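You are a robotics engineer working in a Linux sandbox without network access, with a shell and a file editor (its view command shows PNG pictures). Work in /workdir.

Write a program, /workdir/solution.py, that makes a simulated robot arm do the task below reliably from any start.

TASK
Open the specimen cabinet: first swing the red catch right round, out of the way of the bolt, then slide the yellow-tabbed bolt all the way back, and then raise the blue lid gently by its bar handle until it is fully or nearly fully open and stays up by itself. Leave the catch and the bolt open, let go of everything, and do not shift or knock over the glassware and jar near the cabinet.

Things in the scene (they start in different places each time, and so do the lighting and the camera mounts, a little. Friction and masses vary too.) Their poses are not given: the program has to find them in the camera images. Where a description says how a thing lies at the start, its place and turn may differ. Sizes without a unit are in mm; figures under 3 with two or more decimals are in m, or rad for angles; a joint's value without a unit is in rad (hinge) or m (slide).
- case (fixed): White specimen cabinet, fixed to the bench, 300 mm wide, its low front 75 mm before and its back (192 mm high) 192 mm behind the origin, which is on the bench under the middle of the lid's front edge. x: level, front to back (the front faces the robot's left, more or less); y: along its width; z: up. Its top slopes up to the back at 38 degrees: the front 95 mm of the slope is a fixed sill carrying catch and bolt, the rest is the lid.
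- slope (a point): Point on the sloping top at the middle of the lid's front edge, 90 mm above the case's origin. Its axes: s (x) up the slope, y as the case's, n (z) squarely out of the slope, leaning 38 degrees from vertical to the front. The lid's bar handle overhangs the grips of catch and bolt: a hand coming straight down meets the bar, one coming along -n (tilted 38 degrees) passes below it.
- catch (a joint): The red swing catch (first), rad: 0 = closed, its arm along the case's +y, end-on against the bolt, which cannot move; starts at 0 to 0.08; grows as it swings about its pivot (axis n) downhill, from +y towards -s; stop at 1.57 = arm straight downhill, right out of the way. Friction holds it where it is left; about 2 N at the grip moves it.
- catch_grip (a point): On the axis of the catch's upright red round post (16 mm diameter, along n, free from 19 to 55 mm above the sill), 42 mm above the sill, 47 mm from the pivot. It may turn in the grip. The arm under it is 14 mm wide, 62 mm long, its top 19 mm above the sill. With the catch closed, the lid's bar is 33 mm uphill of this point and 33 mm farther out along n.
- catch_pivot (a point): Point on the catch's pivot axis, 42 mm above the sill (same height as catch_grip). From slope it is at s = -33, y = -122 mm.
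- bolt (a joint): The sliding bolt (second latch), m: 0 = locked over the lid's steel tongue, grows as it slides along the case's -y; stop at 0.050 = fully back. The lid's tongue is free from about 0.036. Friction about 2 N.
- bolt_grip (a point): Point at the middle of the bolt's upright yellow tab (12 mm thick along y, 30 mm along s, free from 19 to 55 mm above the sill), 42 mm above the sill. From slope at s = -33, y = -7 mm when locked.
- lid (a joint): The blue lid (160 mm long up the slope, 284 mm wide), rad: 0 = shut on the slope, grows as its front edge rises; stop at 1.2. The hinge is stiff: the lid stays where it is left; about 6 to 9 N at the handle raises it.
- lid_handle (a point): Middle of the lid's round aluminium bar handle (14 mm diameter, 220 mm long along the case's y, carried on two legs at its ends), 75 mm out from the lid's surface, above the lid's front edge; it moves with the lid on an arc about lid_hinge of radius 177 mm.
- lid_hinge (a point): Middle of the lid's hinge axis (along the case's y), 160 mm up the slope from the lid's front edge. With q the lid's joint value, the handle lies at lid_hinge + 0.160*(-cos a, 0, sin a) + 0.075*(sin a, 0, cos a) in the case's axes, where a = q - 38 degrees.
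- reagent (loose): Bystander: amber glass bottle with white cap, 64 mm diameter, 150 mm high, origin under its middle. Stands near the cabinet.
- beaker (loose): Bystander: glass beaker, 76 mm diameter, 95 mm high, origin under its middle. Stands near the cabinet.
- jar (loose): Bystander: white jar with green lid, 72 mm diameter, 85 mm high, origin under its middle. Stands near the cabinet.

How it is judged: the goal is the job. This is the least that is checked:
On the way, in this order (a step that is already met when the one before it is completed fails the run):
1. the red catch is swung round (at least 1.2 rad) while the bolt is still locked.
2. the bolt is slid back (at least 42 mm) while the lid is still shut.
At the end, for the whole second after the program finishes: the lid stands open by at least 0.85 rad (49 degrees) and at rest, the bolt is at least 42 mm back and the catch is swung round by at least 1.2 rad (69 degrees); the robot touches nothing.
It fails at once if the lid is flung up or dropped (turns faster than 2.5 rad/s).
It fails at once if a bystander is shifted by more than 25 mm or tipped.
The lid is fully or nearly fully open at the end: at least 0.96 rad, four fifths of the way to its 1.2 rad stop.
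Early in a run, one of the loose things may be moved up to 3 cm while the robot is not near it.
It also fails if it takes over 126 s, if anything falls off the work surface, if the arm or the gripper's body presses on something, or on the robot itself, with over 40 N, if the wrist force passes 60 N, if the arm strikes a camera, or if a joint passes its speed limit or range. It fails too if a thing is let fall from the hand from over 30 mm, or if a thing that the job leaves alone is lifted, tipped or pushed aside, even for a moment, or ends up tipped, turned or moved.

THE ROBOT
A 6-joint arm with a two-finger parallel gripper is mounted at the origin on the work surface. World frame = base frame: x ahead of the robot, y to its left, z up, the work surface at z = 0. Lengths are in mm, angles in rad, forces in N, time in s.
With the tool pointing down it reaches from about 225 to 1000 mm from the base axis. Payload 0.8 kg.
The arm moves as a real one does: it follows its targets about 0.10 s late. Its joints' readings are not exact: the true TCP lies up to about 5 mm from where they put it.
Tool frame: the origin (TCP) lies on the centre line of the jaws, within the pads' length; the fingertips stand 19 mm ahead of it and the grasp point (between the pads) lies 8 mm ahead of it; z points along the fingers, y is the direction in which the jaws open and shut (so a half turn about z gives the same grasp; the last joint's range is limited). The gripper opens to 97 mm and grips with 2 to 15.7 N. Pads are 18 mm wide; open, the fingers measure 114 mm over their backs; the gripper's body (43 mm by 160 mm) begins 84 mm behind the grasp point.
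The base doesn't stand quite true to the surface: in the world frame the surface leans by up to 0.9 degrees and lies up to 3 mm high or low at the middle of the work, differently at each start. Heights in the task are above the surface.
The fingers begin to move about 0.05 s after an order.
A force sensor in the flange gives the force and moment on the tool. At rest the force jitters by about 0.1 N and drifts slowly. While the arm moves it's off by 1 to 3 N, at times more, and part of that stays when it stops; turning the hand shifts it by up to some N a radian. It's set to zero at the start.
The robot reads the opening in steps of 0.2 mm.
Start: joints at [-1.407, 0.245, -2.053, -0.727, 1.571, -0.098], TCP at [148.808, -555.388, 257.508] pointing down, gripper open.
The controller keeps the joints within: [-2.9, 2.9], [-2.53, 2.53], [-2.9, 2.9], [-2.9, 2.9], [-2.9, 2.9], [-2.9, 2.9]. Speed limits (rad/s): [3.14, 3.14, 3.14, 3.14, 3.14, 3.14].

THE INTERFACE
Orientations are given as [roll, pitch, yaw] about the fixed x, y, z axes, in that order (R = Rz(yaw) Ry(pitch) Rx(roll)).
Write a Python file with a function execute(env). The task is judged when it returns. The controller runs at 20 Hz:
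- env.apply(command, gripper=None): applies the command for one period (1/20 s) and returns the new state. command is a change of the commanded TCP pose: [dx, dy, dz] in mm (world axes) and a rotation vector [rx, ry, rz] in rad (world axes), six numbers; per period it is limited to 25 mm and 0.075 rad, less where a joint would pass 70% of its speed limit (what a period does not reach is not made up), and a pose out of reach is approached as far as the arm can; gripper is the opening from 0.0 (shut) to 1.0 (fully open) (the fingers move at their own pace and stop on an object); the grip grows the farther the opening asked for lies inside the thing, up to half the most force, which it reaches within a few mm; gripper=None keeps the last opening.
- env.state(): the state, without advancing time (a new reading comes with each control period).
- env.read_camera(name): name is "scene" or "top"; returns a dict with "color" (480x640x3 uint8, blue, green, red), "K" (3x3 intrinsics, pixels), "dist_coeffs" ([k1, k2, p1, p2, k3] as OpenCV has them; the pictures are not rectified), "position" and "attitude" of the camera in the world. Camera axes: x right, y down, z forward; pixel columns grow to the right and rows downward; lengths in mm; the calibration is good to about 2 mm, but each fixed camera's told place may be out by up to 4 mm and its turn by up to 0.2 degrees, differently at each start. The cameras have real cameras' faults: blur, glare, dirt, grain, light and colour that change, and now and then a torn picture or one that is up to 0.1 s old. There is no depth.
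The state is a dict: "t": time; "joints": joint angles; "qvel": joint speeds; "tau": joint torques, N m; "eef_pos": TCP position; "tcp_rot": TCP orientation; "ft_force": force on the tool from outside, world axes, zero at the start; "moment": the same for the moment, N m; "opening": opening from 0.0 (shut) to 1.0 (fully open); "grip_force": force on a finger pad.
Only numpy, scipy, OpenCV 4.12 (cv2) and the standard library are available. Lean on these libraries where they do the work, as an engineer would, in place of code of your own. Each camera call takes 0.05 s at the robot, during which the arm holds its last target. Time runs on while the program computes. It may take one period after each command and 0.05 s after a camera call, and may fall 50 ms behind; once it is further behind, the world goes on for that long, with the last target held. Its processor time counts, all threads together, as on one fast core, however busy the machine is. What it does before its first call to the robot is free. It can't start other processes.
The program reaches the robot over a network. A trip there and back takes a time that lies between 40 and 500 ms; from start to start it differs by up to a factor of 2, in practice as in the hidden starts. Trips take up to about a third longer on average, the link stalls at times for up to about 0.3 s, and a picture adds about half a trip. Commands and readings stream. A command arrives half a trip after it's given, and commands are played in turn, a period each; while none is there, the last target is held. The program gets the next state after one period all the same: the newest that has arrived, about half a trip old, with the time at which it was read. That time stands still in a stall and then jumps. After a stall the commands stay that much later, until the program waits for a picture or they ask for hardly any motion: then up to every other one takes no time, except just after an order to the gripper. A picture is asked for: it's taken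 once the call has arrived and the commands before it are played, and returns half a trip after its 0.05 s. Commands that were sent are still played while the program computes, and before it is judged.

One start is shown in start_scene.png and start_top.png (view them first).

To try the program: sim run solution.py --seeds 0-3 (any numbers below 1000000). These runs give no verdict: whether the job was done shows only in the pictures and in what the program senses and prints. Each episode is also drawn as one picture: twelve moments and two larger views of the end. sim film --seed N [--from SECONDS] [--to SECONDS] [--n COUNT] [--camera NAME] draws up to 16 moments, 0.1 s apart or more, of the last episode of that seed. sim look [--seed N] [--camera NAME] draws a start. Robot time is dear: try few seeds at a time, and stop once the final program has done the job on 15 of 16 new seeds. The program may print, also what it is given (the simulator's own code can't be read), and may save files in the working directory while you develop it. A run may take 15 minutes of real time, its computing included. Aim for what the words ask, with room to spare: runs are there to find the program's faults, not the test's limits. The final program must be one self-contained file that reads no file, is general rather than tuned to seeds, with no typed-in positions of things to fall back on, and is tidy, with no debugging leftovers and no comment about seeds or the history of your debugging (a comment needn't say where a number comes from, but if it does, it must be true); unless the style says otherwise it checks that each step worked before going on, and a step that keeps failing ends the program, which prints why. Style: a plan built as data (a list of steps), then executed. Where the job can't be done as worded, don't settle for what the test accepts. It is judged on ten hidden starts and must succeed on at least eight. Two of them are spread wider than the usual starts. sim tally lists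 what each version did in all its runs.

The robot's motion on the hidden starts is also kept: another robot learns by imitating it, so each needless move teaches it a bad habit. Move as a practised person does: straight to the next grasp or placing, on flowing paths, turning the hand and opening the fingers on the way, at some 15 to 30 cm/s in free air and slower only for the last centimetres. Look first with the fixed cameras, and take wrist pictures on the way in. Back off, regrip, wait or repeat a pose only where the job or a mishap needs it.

View /workdir/start_scene.png

View /workdir/start_top.png

```bash
cd /workdir; ls -la; sim --help; sim run --help; sim look --help; sim film --help; nproc; python3 -c "import matplotlib"
```

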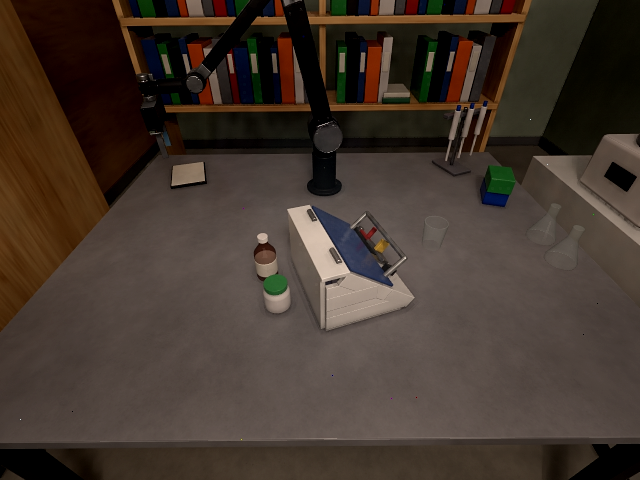

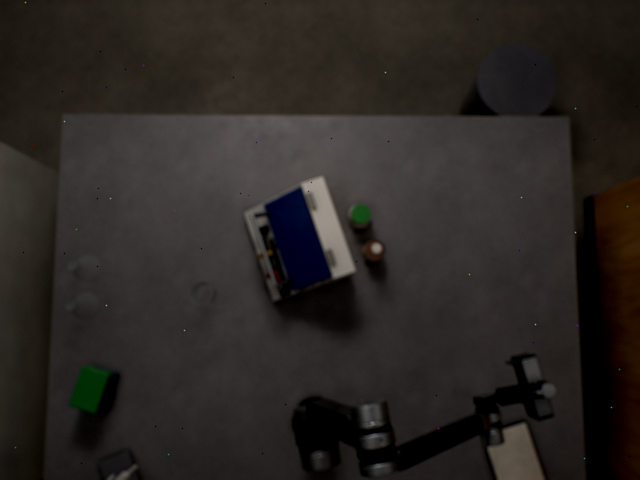

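```text
total 624
drwxr-xr-x  3 agent agent   4096 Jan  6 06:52 .
drwxr-xr-x 23 root  root    4096 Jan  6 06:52 ..
drwxr-xr-x  2 agent agent   4096 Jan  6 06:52 pics
-rw-r--r--  1 agent agent 323589 Jan  1  1970 start_scene.png
-rw-r--r--  1 agent agent 297950 Jan  1  1970 start_top.png
usage: sim [-h] {run,look,film,tally} ...

positional arguments:
  {run,look,film,tally}

options:
  -h, --help            show this help message and exit
usage: sim run [-h] [--seeds SEEDS] [--film] program

positional arguments:
  program

options:
  -h, --help     show this help message and exit
  --seeds SEEDS
  --film
usage: sim look [-h] [--seed SEED] [--camera CAMERA]

options:
  -h, --help       show this help message and exit
  --seed SEED
  --camera CAMERA
usage: sim film [-h] [--seed SEED] [--from START] [--to STOP] [--n N]
                [--camera CAMERA]

options:
  -h, --help       show this help message and exit
  --seed SEED
  --from START
  --to STOP
  --n N
  --camera CAMERA
4
Traceback (most recent call last):
  File "<string>", line 1, in <module>
    import matplotlib
ModuleNotFoundError: No module named 'matplotlib'
```

```bash
cd /workdir; mkdir -p data; cat > grab.py <<'E'
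import numpy as np, pickle, os, time
def execute(env):
    out={'state':env.state()}
    for n in ('scene','top'):
        out[n]=[env.read_camera(n) for _ in range(3)]
    out['s2']=env.state()
    i=len(os.listdir('/workdir/data'))
    pickle.dump(out,open(f'/workdir/data/g{i:02d}.pkl','wb'))
    print(i,out['state'],out['s2']['t'])
    for n in ('scene','top'): print({k:v for k,v in out[n][0].items() if k!='color'})
E
sim run grab.py --seeds 0-1; ls data pics; sim tally
```

```text
seed 0: ran (6.37 s)
  peaks (forces smoothed over 0.04 s; joint_speed as a share of its limit): {'wrist_N': 0.02, 'joint_speed': 0.0}
  printed:
    1 {'t': 0.0, 'joints': array([-1.40740209,  0.24579122, -2.05323141, -0.726159  ,  1.57080114,
           -0.09841124]), 'qvel': array([ 0.00052962, -0.00045638, -0.00211935,  0.0005159 , -0.00117361,
            0.00014315]), 'tau': array([-2.16096056e-02, -1.35397802e+01,  8.01614925e+00, -1.50938384e+00,
           -4.63312049e-03,  7.99641898e-03]), 'eef_pos': array([ 148.72968228, -554.91991289,  256.72986976]), 'tcp_rot': array([-3.14138475e+00,  2.05682952e-03, -1.30899064e+00]), 'ft_force': array([0., 0., 0.]), 'moment': array([-2.80681087e-05, -3.94927256e-04,  2.38895604e-04]), 'grip_force': 0.0, 'opening': 1.000890637945319} 4.8
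    {'K': array([[332.13333333,   0.        , 319.5       ],
           [  0.        , 332.13333333, 239.5       ],
           [  0.        ,   0.        ,   1.        ]]), 'dist_coeffs': array([0.0016, 0.    , 0.    , 0.    , 0.    ]), 'position': array([1269.11252834,  -23.70479275,  721.81254067]), 'attitude': array([-2.2626402 , -0.0133419 ,  1.54982882])}
    {'K': array([[610.48      ,   0.        , 319.07333333],
           [  0.        , 610.2       , 238.20666667],
           [  0.        ,   0.        ,   1.        ]]), 'dist_coeffs': array([0., 0., 0., 0., 0.]), 'position': array([ 349.72362205,  -27.78770153, 1971.42963096]), 'attitude': array([-3.02763804,  0.0076491 , -1.5767147 ])}
seed 1: ran (4.18 s)
  peaks (forces smoothed over 0.04 s; joint_speed as a share of its limit): {'wrist_N': 0.02, 'joint_speed': 0.0}
  printed:
    0 {'t': 0.0, 'joints': array([-1.40741029,  0.24580029, -2.05319717, -0.72616259,  1.57079131,
           -0.09839714]), 'qvel': array([-0.00017591,  0.0001438 , -0.00060286,  0.00073475,  0.0013366 ,
            0.00173337]), 'tau': array([  0.19077156, -13.67777167,  10.02202338,  -1.5037082 ,
             0.02573092,   0.01862557]), 'eef_pos': array([ 148.72598793, -554.93791621,  256.74069802]), 'tcp_rot': array([-3.14139738e+00,  2.02918084e-03, -1.30901294e+00]), 'ft_force': array([0., 0., 0.]), 'moment': array([0.00457743, 0.00305144, 0.00172483]), 'grip_force': 0.0, 'opening': 1.000890637945319} 2.725
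    {'K': array([[332.13333333,   0.        , 319.5       ],
           [  0.        , 332.13333333, 239.5       ],
           [  0.        ,   0.        ,   1.        ]]), 'dist_coeffs': array([0.0016, 0.    , 0.    , 0.    , 0.    ]), 'position': array([1279.26857446,  -39.1184147 ,  673.94467876]), 'attitude': array([-2.22081272, -0.00564372,  1.50787426])}
    {'K': array([[610.48      ,   0.        , 319.07333333],
           [  0.        , 610.2       , 238.20666667],
           [  0.        ,   0.        ,   1.        ]]), 'dist_coeffs': array([0., 0., 0., 0., 0.]), 'position': array([3.58938762e+02, 1.28028249e-01, 1.99392614e+03]), 'attitude': array([-3.03455497e+00,  2.41297622e-03, -1.59096586e+00])}
2 run
data:
g00.pkl
g01.pkl

pics:
version 1, grab.py: 2 runs, on seeds 0-1; peak wrist force 0 N, highest fall 0 mm, largest shift of a thing to be left alone 0 mm
The program as it stands hasn't run.
```

```bash
cd /workdir; sed -i 's/range(3)/range(2)/; s/    print(i,out.*/    print(out["s2"]["t"])/; /for n in (.scene.,.top.): print/d' grab.py; sed -i "s|i=len.*|i=int(out['top'][0]['position'][0]*1000)|; s|g{i:02d}|h{i}|" grab.py; for s in 2 3 4 5 6 7 8 9 10 11; do sim run grab.py --seeds $s | tail -1; mv data/h*.pkl data/s$(printf %02d $s).pkl; done; mv data/g01.pkl data/s00.pkl; mv data/g00.pkl data/s01.pkl; ls data pics; sim look --seed 0; sim look --seed 0 --camera foo
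```

```text
1 run
1 run
1 run
1 run
1 run
1 run
1 run
1 run
1 run
1 run
data:
s00.pkl
s01.pkl
s02.pkl
s03.pkl
s04.pkl
s05.pkl
s06.pkl
s07.pkl
s08.pkl
s09.pkl
s10.pkl
s11.pkl

pics:
picture: /workdir/pics/look_1.png
refused: cameras: scene, top
```

```bash
cd /workdir; cat > mont.py <<'E'
import pickle,cv2,numpy as np,glob
fs=sorted(glob.glob('data/s*.pkl'))
for n in ('scene','top'):
    ims=[pickle.load(open(f,'rb'))[n][0]['color'] for f in fs]
    cv2.imwrite(f'pics/m_{n}.png',np.vstack([np.hstack([cv2.resize(i,(480,360),interpolation=cv2.INTER_AREA) for i in ims[k:k+4]]) for k in range(0,12,4)]))
for f in fs:
    d=pickle.load(open(f,'rb')); print(d['s2']['t'],[ (d[n][0]['position'].round(),d[n][0]['attitude'].round(2)) for n in('scene','top')])
E
python3 mont.py
```

View /workdir/pics/m_scene.png

View /workdir/pics/m_top.png

```text
4.8 [(array([1269.,  -24.,  722.]), array([-2.26, -0.01,  1.55])), (array([ 350.,  -28., 1971.]), array([-3.03,  0.01, -1.58]))]
2.725 [(array([1279.,  -39.,  674.]), array([-2.22, -0.01,  1.51])), (array([ 359.,    0., 1994.]), array([-3.03,  0.  , -1.59]))]
1.9833 [(array([1287.,  -20.,  708.]), array([-2.26,  0.01,  1.56])), (array([ 339.,   -4., 1993.]), array([-3.02, -0.01, -1.56]))]
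2.4 [(array([1277.,  -32.,  717.]), array([-2.27,  0.  ,  1.54])), (array([ 327.,   -9., 1990.]), array([-3.03,  0.01, -1.55]))]
3.1167 [(array([ 1.291e+03, -1.000e+00,  7.030e+02]), array([-2.22,  0.01,  1.54])), (array([ 352.,   -9., 2001.]), array([-3.03,  0.01, -1.56]))]
1.9833 [(array([1274.,  -40.,  705.]), array([-2.25, -0.03,  1.55])), (array([ 344.,  -15., 1982.]), array([-3.03,  0.  , -1.59]))]
2.95 [(array([1278.,  -27.,  707.]), array([-2.24, -0.  ,  1.52])), (array([ 392.,  -21., 1988.]), array([-3.05, -0.  , -1.56]))]
2.4167 [(array([1259.,  -45.,  688.]), array([-2.25,  0.01,  1.52])), (array([ 318.,  -34., 1975.]), array([-3.01,  0.02, -1.54]))]
2.1333 [(array([1305.,  -19.,  677.]), array([-2.19,  0.01,  1.55])), (array([ 376.,   11., 1986.]), array([-3.04, -0.02, -1.55]))]
2.05 [(array([1285.,   -8.,  685.]), array([-2.22,  0.  ,  1.55])), (array([ 362.,    8., 1996.]), array([-3.03, -0.01, -1.6 ]))]
2.2667 [(array([1279.,  -19.,  698.]), array([-2.26, -0.01,  1.54])), (array([ 390.,  -21., 2005.]), array([-3.06, -0.  , -1.55]))]
2.075 [(array([1260.,    2.,  707.]), array([-2.26,  0.  ,  1.57])), (array([3.300e+02, 1.000e+00, 1.997e+03]), array([-3.02,  0.  , -1.58]))]
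```

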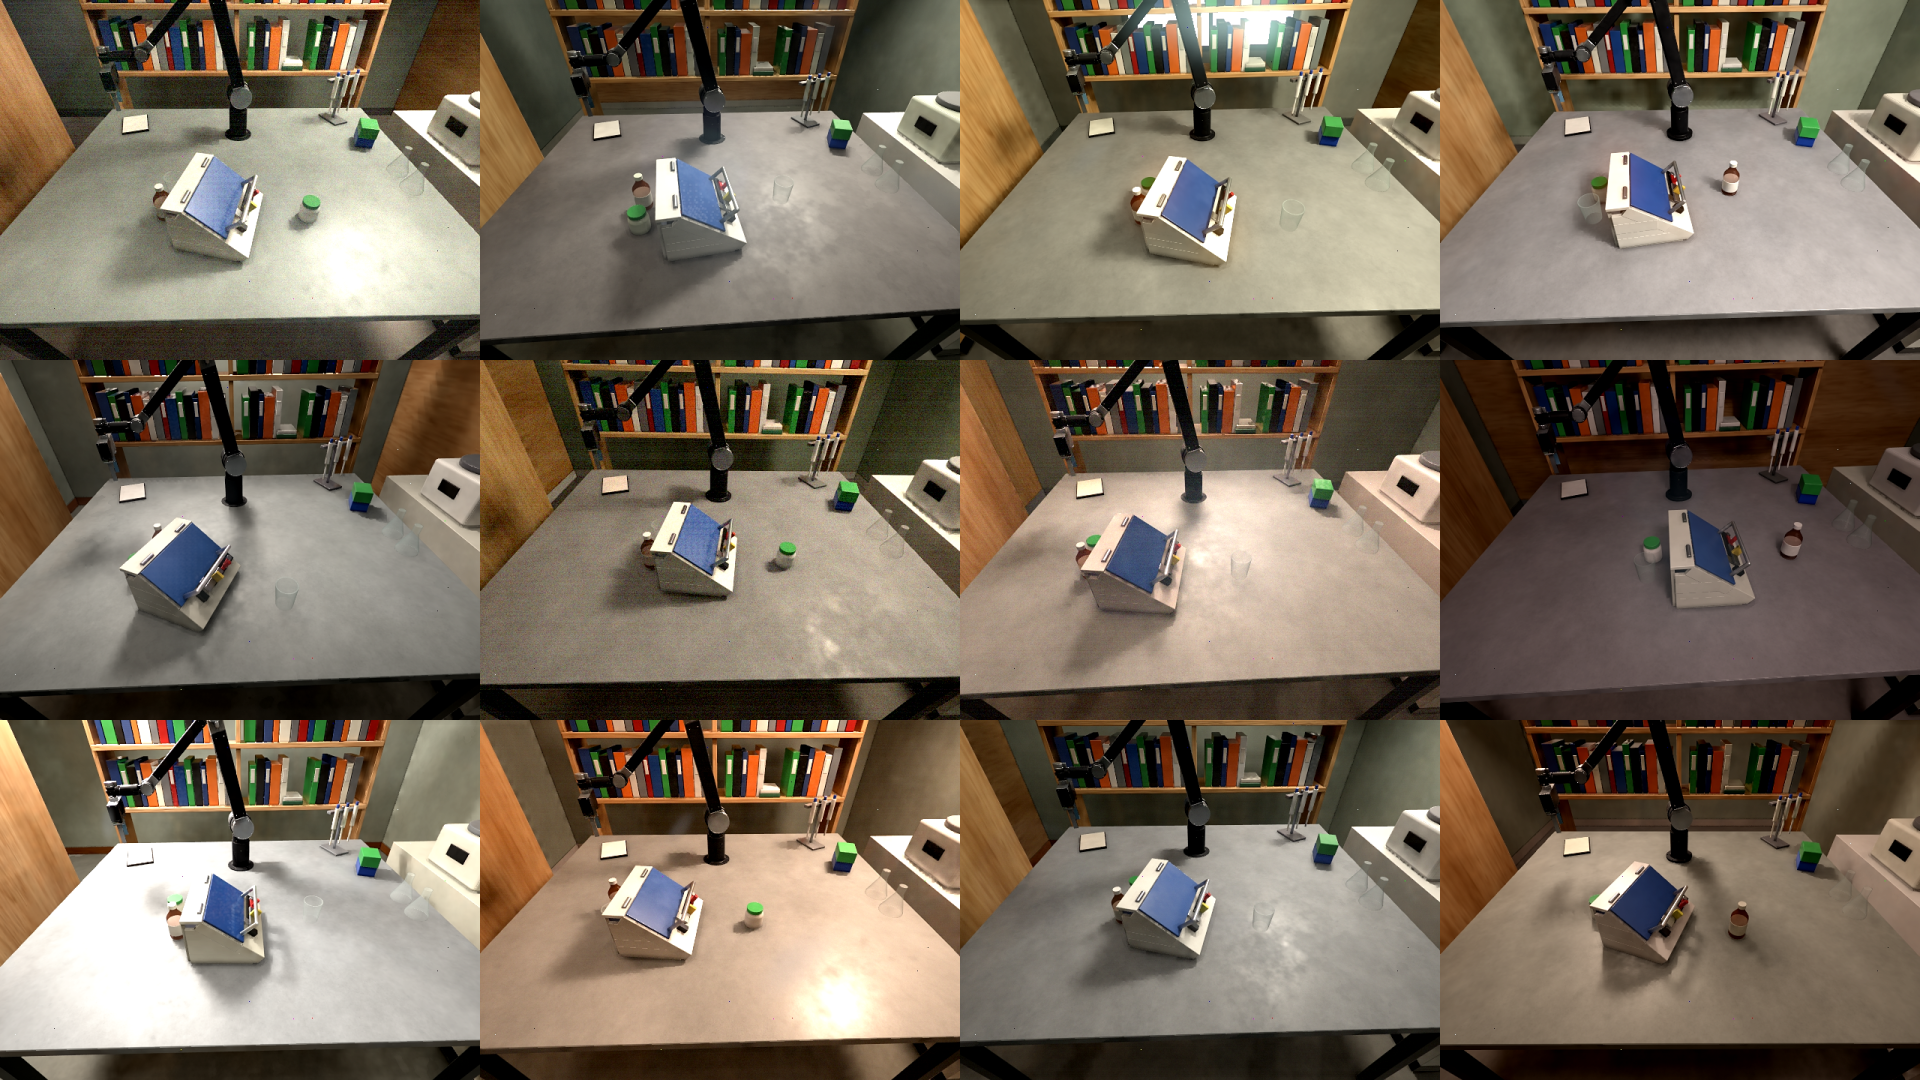

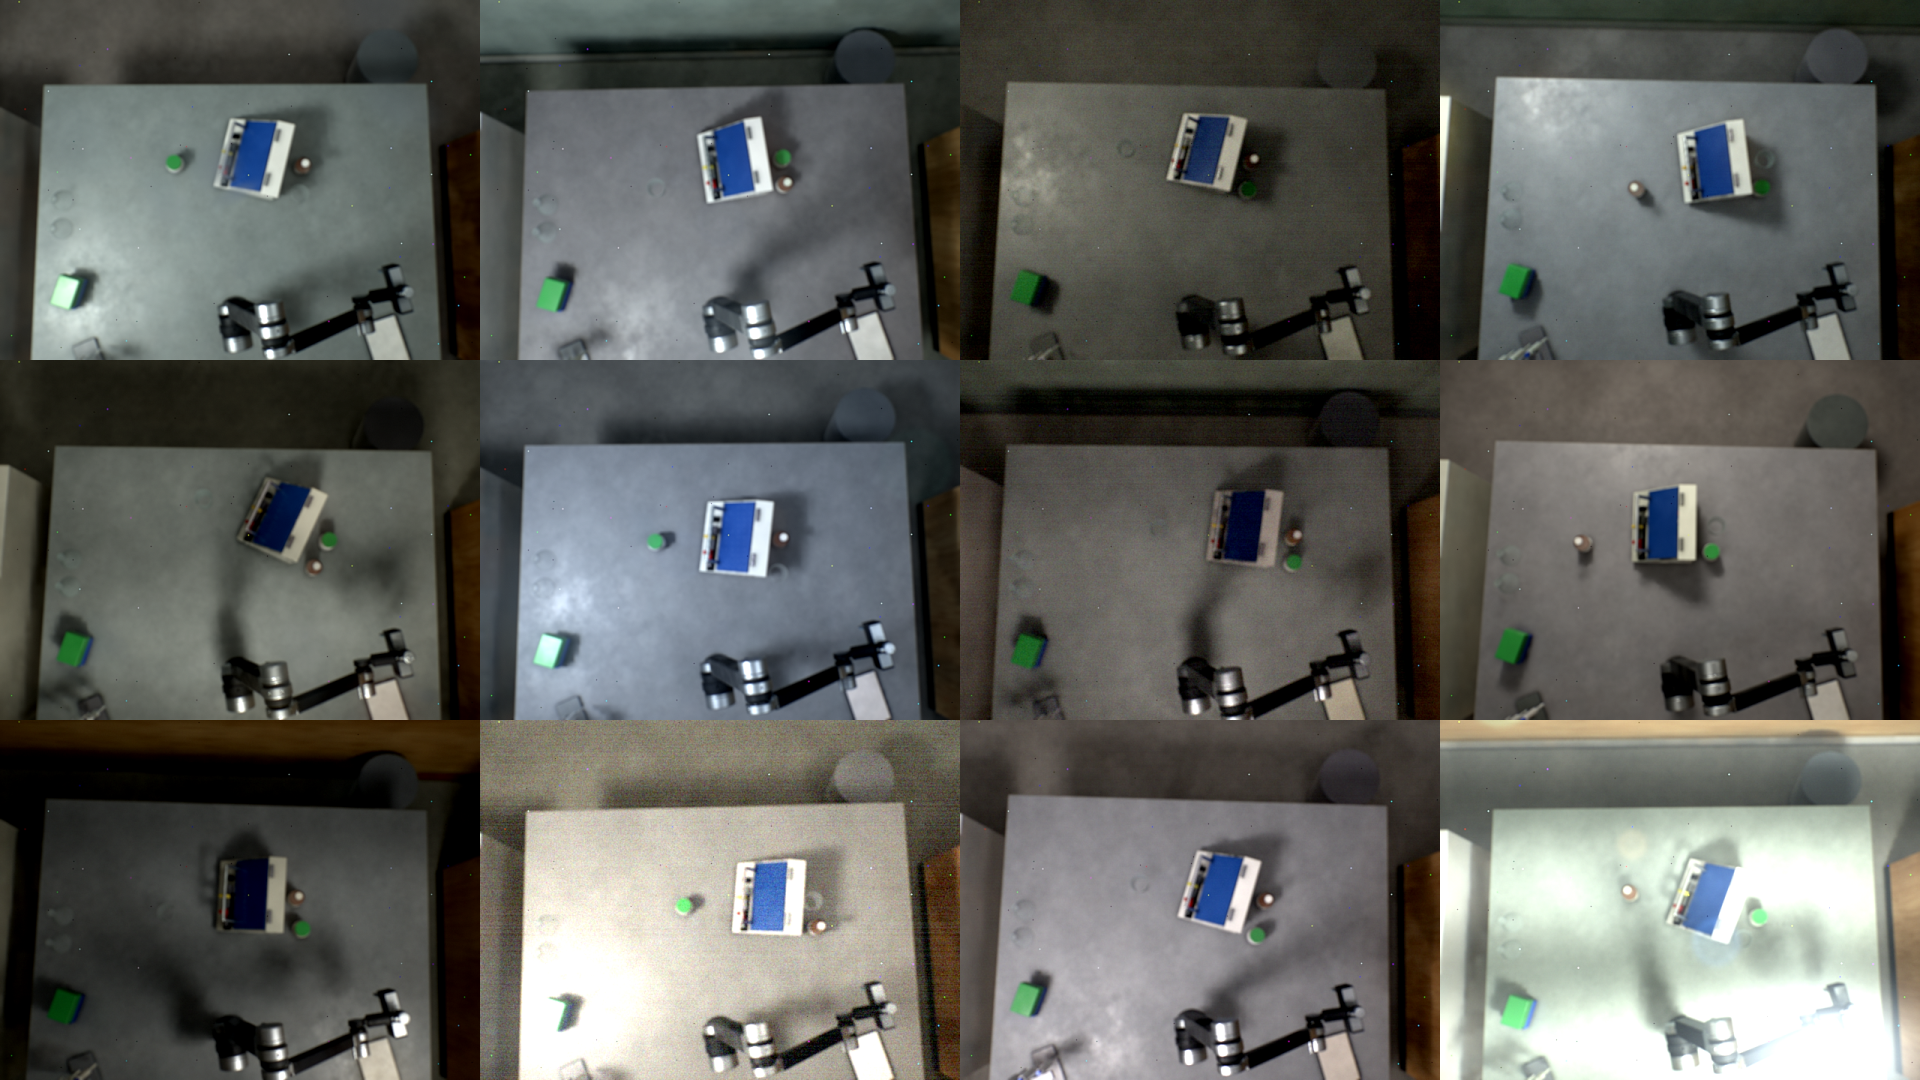

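```bash
cd /workdir; cat > mont2.py <<'E'
import pickle,cv2,numpy as np,glob
fs=sorted(glob.glob('data/s*.pkl'))
for n,h,z in (('scene',90,5),('top',75,4)):
    ims=[]
    for f in fs:
        d=pickle.load(open(f,'rb'))[n]; im=np.mean([c['color'] for c in d],0)
        b=cv2.GaussianBlur(im,(0,0),2); m=((b[...,0]-b[...,2])/(b.sum(2)+30)>0.13).astype(np.uint8); m[:170 if n=='scene' else 100]=0
        k,l,s,c=cv2.connectedComponentsWithStats(m); i=1+np.argmax(s[1:,4]); x,y=c[i].astype(int)
        if n=='scene': y+=15
        ims.append(cv2.resize(im[y-h:y+h,x-h:x+h],None,fx=z,fy=z,interpolation=cv2.INTER_CUBIC).clip(0,255).astype(np.uint8))
    if n=='scene': cv2.imwrite(f'pics/z_{n}.png',np.vstack([np.hstack([ims[0],ims[1]]),np.hstack([ims[4],ims[10]])]))
    else: cv2.imwrite(f'pics/z_{n}.png',np.vstack([np.hstack([ims[k] for k in r]) for r in ((1,3,5),(8,10,11))]))
E
python3 mont2.py
```

View /workdir/pics/z_scene.png

View /workdir/pics/z_top.png

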